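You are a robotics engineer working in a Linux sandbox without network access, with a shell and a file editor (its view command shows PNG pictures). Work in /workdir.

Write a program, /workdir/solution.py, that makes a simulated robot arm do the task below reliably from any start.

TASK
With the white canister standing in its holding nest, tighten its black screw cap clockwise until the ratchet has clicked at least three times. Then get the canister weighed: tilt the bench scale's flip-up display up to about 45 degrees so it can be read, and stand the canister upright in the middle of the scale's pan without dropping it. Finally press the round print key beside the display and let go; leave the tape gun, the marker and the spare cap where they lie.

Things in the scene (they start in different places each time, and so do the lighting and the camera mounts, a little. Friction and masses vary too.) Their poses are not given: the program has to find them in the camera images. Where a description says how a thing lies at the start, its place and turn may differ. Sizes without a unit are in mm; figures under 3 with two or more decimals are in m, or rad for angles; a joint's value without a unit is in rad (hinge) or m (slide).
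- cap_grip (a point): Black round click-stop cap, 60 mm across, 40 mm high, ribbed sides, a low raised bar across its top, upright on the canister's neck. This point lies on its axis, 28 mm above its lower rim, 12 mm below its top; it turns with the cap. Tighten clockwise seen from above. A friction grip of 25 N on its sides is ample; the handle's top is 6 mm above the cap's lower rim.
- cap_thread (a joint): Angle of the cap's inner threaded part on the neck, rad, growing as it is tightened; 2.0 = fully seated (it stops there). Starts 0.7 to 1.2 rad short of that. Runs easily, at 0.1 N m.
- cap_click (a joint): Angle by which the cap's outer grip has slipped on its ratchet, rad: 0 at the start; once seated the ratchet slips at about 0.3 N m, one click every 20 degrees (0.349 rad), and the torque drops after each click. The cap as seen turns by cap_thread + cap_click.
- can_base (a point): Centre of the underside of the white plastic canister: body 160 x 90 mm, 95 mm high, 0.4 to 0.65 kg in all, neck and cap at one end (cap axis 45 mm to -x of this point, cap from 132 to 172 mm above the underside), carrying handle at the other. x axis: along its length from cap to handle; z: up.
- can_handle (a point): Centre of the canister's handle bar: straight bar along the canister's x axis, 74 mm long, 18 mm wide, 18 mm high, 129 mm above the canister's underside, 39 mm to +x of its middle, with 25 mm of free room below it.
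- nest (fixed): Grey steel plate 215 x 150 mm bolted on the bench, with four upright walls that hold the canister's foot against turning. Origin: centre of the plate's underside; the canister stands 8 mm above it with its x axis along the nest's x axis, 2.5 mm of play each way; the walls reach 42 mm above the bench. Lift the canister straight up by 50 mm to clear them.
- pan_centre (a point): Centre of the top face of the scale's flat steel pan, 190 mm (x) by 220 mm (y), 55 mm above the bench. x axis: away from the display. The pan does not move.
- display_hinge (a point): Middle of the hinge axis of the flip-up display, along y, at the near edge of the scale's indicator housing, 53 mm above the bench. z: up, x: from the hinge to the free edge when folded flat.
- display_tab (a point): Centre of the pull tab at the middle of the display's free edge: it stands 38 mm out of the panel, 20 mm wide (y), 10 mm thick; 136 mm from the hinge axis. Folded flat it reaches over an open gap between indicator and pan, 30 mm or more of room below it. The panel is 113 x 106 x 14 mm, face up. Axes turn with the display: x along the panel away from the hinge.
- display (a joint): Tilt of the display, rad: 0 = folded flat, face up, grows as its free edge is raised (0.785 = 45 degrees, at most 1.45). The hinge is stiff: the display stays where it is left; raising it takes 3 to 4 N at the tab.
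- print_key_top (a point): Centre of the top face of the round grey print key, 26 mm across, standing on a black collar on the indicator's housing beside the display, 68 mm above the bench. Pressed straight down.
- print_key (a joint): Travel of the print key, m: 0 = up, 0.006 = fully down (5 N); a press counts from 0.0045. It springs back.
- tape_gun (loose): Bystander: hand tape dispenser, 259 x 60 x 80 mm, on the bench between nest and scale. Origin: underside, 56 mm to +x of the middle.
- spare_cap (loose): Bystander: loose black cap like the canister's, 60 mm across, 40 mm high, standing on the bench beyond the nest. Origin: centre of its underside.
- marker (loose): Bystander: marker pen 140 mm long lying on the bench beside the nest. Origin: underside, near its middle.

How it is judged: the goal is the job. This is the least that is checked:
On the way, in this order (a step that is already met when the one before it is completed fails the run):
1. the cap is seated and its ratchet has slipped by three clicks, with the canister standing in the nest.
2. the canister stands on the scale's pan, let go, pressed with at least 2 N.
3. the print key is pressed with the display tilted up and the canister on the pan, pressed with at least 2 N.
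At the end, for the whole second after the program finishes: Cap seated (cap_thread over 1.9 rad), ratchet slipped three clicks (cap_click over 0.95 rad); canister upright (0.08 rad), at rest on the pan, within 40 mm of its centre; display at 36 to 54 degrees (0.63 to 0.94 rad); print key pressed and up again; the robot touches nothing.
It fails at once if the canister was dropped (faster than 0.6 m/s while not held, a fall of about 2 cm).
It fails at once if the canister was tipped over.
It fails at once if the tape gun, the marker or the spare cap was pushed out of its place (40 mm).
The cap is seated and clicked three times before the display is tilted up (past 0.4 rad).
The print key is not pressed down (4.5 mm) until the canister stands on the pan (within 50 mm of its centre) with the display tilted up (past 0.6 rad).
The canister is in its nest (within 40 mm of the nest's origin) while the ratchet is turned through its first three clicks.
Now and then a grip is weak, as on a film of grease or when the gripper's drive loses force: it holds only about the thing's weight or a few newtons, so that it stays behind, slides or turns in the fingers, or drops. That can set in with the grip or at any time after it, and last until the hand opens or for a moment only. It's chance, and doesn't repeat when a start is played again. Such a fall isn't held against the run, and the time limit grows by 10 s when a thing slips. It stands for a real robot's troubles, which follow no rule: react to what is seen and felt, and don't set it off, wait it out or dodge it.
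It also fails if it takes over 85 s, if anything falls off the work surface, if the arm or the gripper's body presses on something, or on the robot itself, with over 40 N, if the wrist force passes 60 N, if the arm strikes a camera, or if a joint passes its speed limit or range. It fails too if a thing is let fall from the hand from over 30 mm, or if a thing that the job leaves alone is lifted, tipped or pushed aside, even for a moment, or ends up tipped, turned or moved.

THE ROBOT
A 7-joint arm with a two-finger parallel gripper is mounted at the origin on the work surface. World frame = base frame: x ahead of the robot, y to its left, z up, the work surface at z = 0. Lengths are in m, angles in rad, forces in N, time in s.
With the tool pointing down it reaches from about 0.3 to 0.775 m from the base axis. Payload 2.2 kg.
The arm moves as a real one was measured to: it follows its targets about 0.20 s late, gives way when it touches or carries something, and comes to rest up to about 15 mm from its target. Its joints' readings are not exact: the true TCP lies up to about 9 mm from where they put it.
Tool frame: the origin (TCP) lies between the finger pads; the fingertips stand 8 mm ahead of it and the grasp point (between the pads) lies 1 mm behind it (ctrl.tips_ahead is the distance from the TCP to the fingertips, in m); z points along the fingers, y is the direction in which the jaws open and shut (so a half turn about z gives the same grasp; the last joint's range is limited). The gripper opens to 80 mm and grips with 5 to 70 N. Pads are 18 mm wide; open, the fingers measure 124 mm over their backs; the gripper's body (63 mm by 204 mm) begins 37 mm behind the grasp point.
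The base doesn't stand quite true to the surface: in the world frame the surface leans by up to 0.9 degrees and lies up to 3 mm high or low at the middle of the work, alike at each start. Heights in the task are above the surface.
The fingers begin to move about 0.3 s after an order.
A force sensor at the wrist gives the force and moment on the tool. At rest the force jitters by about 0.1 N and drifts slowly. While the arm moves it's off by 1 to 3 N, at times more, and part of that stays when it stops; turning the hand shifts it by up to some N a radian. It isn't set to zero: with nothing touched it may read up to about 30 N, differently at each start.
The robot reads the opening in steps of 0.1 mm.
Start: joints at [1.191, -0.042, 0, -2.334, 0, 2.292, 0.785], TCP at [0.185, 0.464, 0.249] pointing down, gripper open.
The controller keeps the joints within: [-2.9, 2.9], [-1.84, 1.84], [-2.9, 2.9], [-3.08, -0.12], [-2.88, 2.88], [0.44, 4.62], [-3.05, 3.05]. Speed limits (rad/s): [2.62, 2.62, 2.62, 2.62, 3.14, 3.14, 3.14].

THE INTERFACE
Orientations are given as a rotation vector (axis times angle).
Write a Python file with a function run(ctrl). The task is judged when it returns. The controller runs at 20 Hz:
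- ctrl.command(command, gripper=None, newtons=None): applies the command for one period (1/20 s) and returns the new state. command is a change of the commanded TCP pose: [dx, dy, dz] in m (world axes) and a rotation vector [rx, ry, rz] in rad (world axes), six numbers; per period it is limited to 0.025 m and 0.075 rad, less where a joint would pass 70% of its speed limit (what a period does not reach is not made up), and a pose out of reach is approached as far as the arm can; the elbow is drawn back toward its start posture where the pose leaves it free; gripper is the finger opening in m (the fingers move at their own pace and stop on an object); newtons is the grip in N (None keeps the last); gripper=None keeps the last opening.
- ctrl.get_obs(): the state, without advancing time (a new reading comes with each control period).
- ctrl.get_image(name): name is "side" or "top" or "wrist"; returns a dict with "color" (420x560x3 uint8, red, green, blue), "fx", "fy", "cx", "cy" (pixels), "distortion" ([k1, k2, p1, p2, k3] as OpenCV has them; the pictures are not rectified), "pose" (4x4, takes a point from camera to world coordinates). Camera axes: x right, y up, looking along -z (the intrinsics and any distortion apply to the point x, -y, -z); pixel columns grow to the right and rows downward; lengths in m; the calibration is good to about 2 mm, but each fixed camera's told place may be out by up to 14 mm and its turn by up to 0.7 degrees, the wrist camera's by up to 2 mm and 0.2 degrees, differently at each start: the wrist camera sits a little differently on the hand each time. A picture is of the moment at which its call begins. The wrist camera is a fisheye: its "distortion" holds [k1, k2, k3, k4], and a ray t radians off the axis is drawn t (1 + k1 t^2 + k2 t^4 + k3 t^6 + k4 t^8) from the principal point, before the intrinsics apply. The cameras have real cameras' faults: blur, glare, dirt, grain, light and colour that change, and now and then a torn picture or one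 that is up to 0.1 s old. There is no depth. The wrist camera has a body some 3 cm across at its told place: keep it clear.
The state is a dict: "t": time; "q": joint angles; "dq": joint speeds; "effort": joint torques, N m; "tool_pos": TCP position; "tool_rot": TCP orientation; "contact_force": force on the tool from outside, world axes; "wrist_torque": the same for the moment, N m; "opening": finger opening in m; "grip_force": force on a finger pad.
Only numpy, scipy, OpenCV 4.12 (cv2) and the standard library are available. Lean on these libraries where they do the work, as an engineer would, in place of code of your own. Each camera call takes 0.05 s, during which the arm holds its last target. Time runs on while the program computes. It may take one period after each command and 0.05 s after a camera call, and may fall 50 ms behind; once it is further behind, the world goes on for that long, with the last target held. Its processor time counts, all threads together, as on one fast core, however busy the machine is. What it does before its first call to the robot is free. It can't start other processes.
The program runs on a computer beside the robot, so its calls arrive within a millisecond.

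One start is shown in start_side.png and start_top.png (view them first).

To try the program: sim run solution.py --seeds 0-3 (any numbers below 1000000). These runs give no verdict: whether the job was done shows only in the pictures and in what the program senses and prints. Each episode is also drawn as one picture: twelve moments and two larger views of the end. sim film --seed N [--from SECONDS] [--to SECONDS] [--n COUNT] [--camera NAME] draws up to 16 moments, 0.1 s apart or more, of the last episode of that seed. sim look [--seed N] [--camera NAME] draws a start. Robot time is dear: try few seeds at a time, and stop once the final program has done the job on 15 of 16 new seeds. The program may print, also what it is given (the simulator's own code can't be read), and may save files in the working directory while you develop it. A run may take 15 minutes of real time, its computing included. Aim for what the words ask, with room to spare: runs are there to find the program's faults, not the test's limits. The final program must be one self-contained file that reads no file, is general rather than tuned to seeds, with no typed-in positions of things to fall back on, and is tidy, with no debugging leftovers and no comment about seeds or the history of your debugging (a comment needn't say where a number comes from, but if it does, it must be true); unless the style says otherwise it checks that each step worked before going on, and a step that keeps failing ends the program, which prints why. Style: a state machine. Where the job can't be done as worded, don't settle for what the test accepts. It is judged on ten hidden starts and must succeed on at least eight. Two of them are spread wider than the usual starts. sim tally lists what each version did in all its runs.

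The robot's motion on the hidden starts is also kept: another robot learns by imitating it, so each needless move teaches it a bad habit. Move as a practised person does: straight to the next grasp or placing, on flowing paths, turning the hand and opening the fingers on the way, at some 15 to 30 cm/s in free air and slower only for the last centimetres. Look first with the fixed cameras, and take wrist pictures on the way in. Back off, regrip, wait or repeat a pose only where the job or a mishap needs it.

View /workdir/start_side.png

View /workdir/start_top.png

```bash
cd /workdir; ls -la; sim --help; nproc; python3 -c "import sys,numpy,scipy,cv2;print(sys.version,numpy.__version__,scipy.__version__,cv2.__version__)"
```

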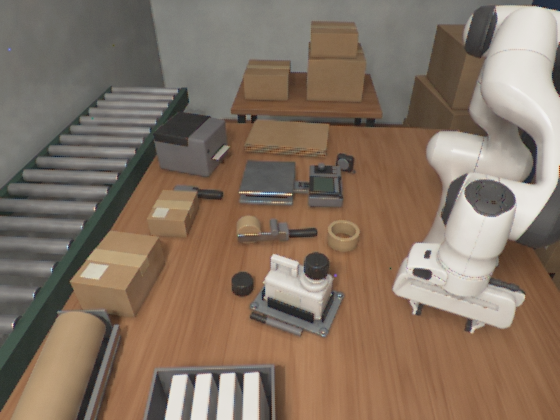

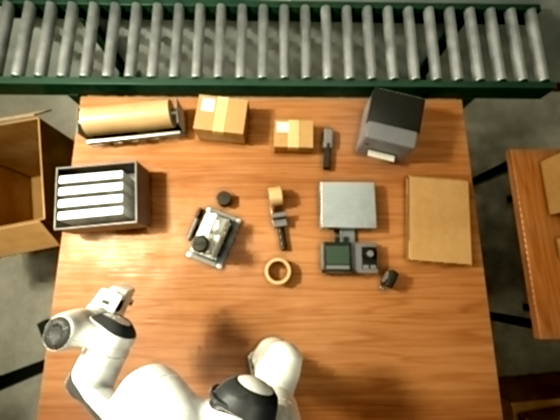

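```text
total 592
drwxr-xr-x  3 agent agent   4096 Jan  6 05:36 .
drwxr-xr-x 23 root  root    4096 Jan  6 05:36 ..
drwxr-xr-x  2 agent agent   4096 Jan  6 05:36 pics
-rw-r--r--  1 agent agent 308811 Jan  1  1970 start_side.png
-rw-r--r--  1 agent agent 281338 Jan  1  1970 start_top.png
usage: sim [-h] {run,look,film,tally} ...

positional arguments:
  {run,look,film,tally}

options:
  -h, --help            show this help message and exit
4
3.13.15 (main, Aug  5 2026, 12:25:43) [GCC 15.3.0] 2.3.5 1.16.1 4.12.0
```

```bash
cd /workdir; for c in run look film tally; do sim $c --help; done; ls pics; pip list 2>/dev/null
```

```bash
cd /workdir; python3 -c "
import cv2
a=cv2.imread('start_top.png')[160:310,170:410];b=cv2.imread('start_side.png')[140:350,200:380]
cv2.imwrite('/tmp/a.png',cv2.resize(a,None,fx=5,fy=5,interpolation=cv2.INTER_CUBIC));cv2.imwrite('/tmp/b.png',cv2.resize(b,None,fx=5,fy=5,interpolation=cv2.INTER_CUBIC))"
```

View /tmp/a.png

View /tmp/b.png

```text
usage: sim run [-h] [--seeds SEEDS] [--film] program

positional arguments:
  program

options:
  -h, --help     show this help message and exit
  --seeds SEEDS
  --film
usage: sim look [-h] [--seed SEED] [--camera CAMERA]

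options:
  -h, --help       show this help message and exit
  --seed SEED
  --camera CAMERA
usage: sim film [-h] [--seed SEED] [--from START] [--to STOP] [--n N]
                [--camera CAMERA]

options:
  -h, --help       show this help message and exit
  --seed SEED
  --from START
  --to STOP
  --n N
  --camera CAMERA
usage: sim tally [-h] [program]

positional arguments:
  program

options:
  -h, --help  show this help message and exit
```

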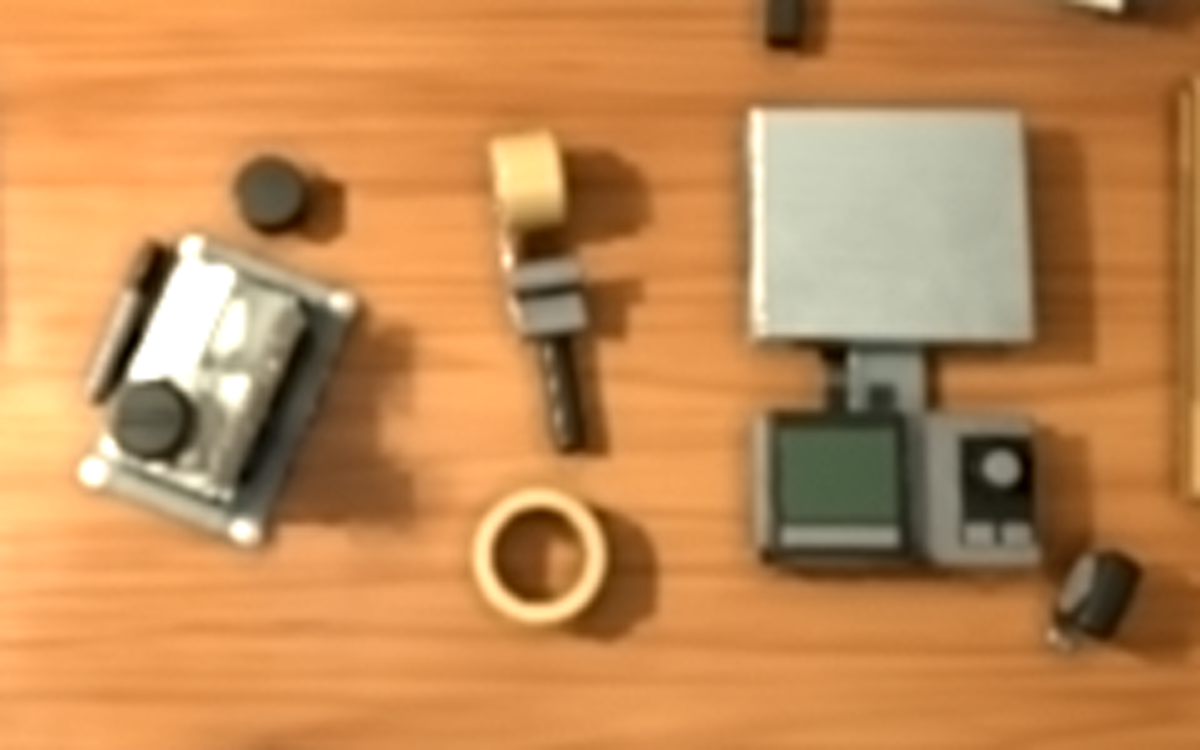

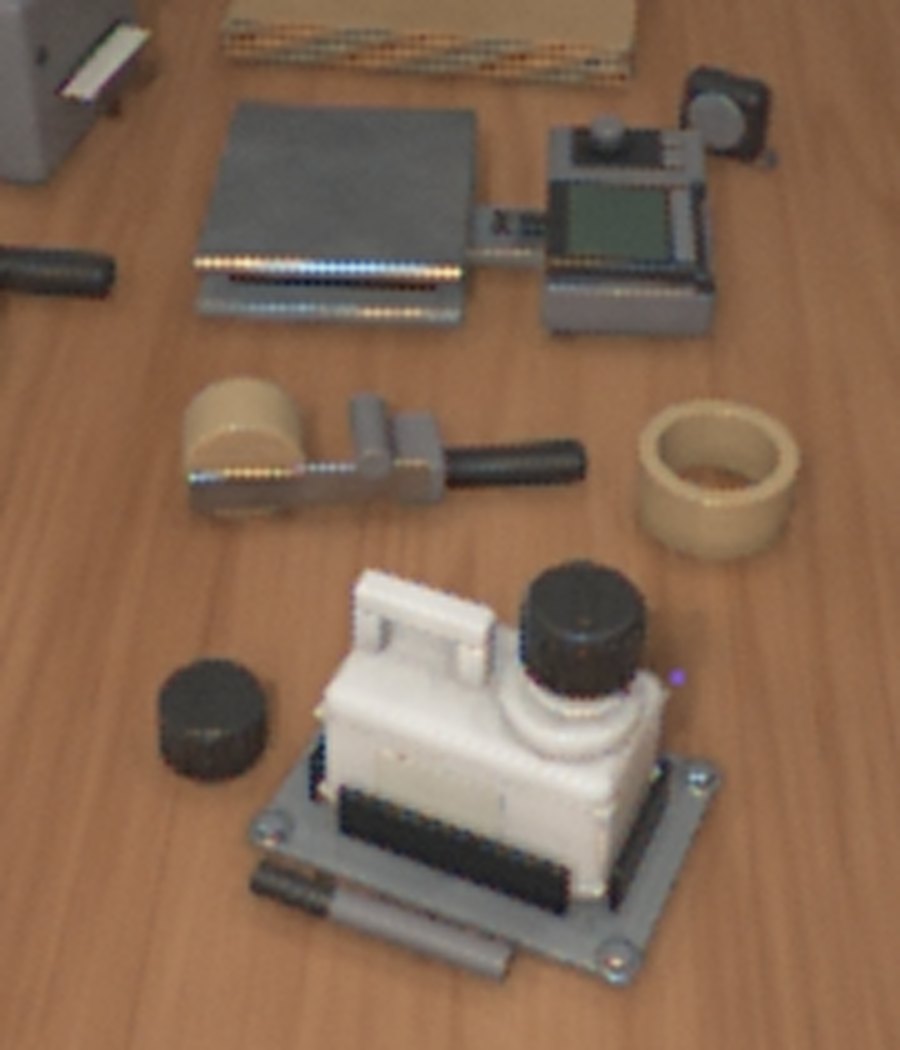

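```bash
cd /workdir; for s in 1 2 3; do sim look --seed $s; done; sim look --seed 1 --camera wrist; ls pics
```

```text
picture: /workdir/pics/look_1.png
picture: /workdir/pics/look_2.png
picture: /workdir/pics/look_3.png
picture: /workdir/pics/look_4.png
look_1.png
look_2.png
look_3.png
look_4.png
```

```bash
cd /workdir; python3 -c "
import cv2,numpy as np
for i in range(1,5): print(cv2.imread(f'pics/look_{i}.png').shape)"
cat > grab.py <<'E'
import numpy as np, pickle, time, os
def run(ctrl):
    d={'obs':ctrl.get_obs()}
    for n in ('top','side','wrist'): d[n]=ctrl.get_image(n)
    os.makedirs('data',exist_ok=True)
    k=len(os.listdir('data'))
    pickle.dump(d,open(f'data/s{k:03d}.pkl','wb'))
    np.set_printoptions(precision=4,suppress=True)
    if k==0:
        print(d['obs'], ctrl.tips_ahead, dir(ctrl))
    for n in ('top','side','wrist'): print(n,{a:b for a,b in d[n].items() if a!='color'})
E
time sim run grab.py --seeds 0-1
```

View /workdir/pics/look_1.png

View /workdir/pics/look_4.png

```text
(420, 560, 3)
(420, 560, 3)
(420, 560, 3)
(420, 560, 3)
seed 0: ran (1.45 s)
  peaks (forces smoothed over 0.04 s; joint_speed as a share of its limit): {'wrist_N': 0.05, 'joint_speed': 0.0}
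  printed:
    top {'fx': 305.9816666666667, 'fy': 305.795, 'cx': 280.67833333333334, 'cy': 213.79333333333335, 'distortion': array([0., 0., 0., 0., 0.]), 'pose': array([[-0.0303,  0.9743, -0.2231,  0.2846],
           [-0.9995, -0.0274,  0.0162, -0.0063],
           [ 0.0096,  0.2235,  0.9747,  1.2358],
           [ 0.    ,  0.    ,  0.    ,  1.    ]])}
    side {'fx': 405.74333333333334, 'fy': 405.88916666666665, 'cx': 281.18, 'cy': 209.58166666666665, 'distortion': array([ 0.0087, -0.0566, -0.0003,  0.0001,  0.0376]), 'pose': array([[-0.9946,  0.0749, -0.0722,  0.4465],
           [-0.1027, -0.5947,  0.7973,  0.9629],
           [ 0.0168,  0.8004,  0.5992,  0.8485],
           [ 0.    ,  0.    ,  0.    ,  1.    ]])}
    wrist {'fx': 216.73399999999998, 'fy': 216.85999999999999, 'cx': 282.0725, 'cy': 227.707, 'distortion': array([-0.0238,  0.0027, -0.0012, -0.0003]), 'pose': array([[ 0.9287,  0.3472,  0.13  ,  0.2118],
           [-0.3707,  0.8687,  0.3284,  0.5361],
           [ 0.0011, -0.3532,  0.9355,  0.334 ],
           [ 0.    ,  0.    ,  0.    ,  1.    ]])}
seed 1: ran (1.45 s)
  peaks (forces smoothed over 0.04 s; joint_speed as a share of its limit): {'wrist_N': 0.05, 'joint_speed': 0.0}
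  printed:
    {'t': 0.0, 'q': array([ 1.1909, -0.0423,  0.0001, -2.3339,  0.    ,  2.2923,  0.7854]), 'dq': array([-0.0025,  0.0001,  0.0034,  0.0027,  0.0019,  0.0027,  0.0011]), 'effort': array([  0.2625, -26.3971,   0.2485,  20.7418,   0.4791,   2.2514,
             0.0064]), 'tool_pos': array([0.1854, 0.4645, 0.2496]), 'tool_rot': array([-2.6005, -1.7619, -0.0009]), 'contact_force': array([ 1.4468, -9.3926, -4.2386]), 'wrist_torque': array([-0.1044,  0.0283, -0.112 ]), 'grip_force': 0.0, 'opening': 0.08046} 0.008 ['MotionError', '__class__', '__delattr__', '__dict__', '__dir__', '__doc__', '__eq__', '__format__', '__ge__', '__getattribute__', '__getstate__', '__gt__', '__hash__', '__init__', '__init_subclass__', '__le__', '__lt__', '__module__', '__ne__', '__new__', '__reduce__', '__reduce_ex__', '__repr__', '__setattr__', '__sizeof__', '__str__', '__subclasshook__', '__weakref__', 'command', 'get_image', 'get_obs', 'tips_ahead']
    top {'fx': 305.9816666666667, 'fy': 305.795, 'cx': 280.67833333333334, 'cy': 213.79333333333335, 'distortion': array([0., 0., 0., 0., 0.]), 'pose': array([[-0.0387,  0.9721, -0.2314,  0.2572],
           [-0.9992, -0.0382,  0.0065,  0.0074],
           [-0.0026,  0.2315,  0.9728,  1.2501],
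           [ 0.    ,  0.    ,  0.    ,  1.    ]])}
    side {'fx': 405.74333333333334, 'fy': 405.88916666666665, 'cx': 281.18, 'cy': 209.58166666666665, 'distortion': array([ 0.0087, -0.0566, -0.0003,  0.0001,  0.0376]), 'pose': array([[-0.9973,  0.0266, -0.068 ,  0.4462],
           [-0.0703, -0.6009,  0.7962,  0.9766],
           [-0.0197,  0.7988,  0.6012,  0.8637],
           [ 0.    ,  0.    ,  0.    ,  1.    ]])}
    wrist {'fx': 216.73399999999998, 'fy': 216.85999999999999, 'cx': 282.0725, 'cy': 227.707, 'distortion': array([-0.0238,  0.0027, -0.0012, -0.0003]), 'pose': array([[ 0.9287,  0.3472,  0.13  ,  0.2118],
           [-0.3707,  0.8687,  0.3284,  0.5361],
           [ 0.0011, -0.3532,  0.9355,  0.334 ],
           [ 0.    ,  0.    ,  0.    ,  1.    ]])}
2 run

real	0m3.799s
user	0m0.025s
sys	0m0.005s
```

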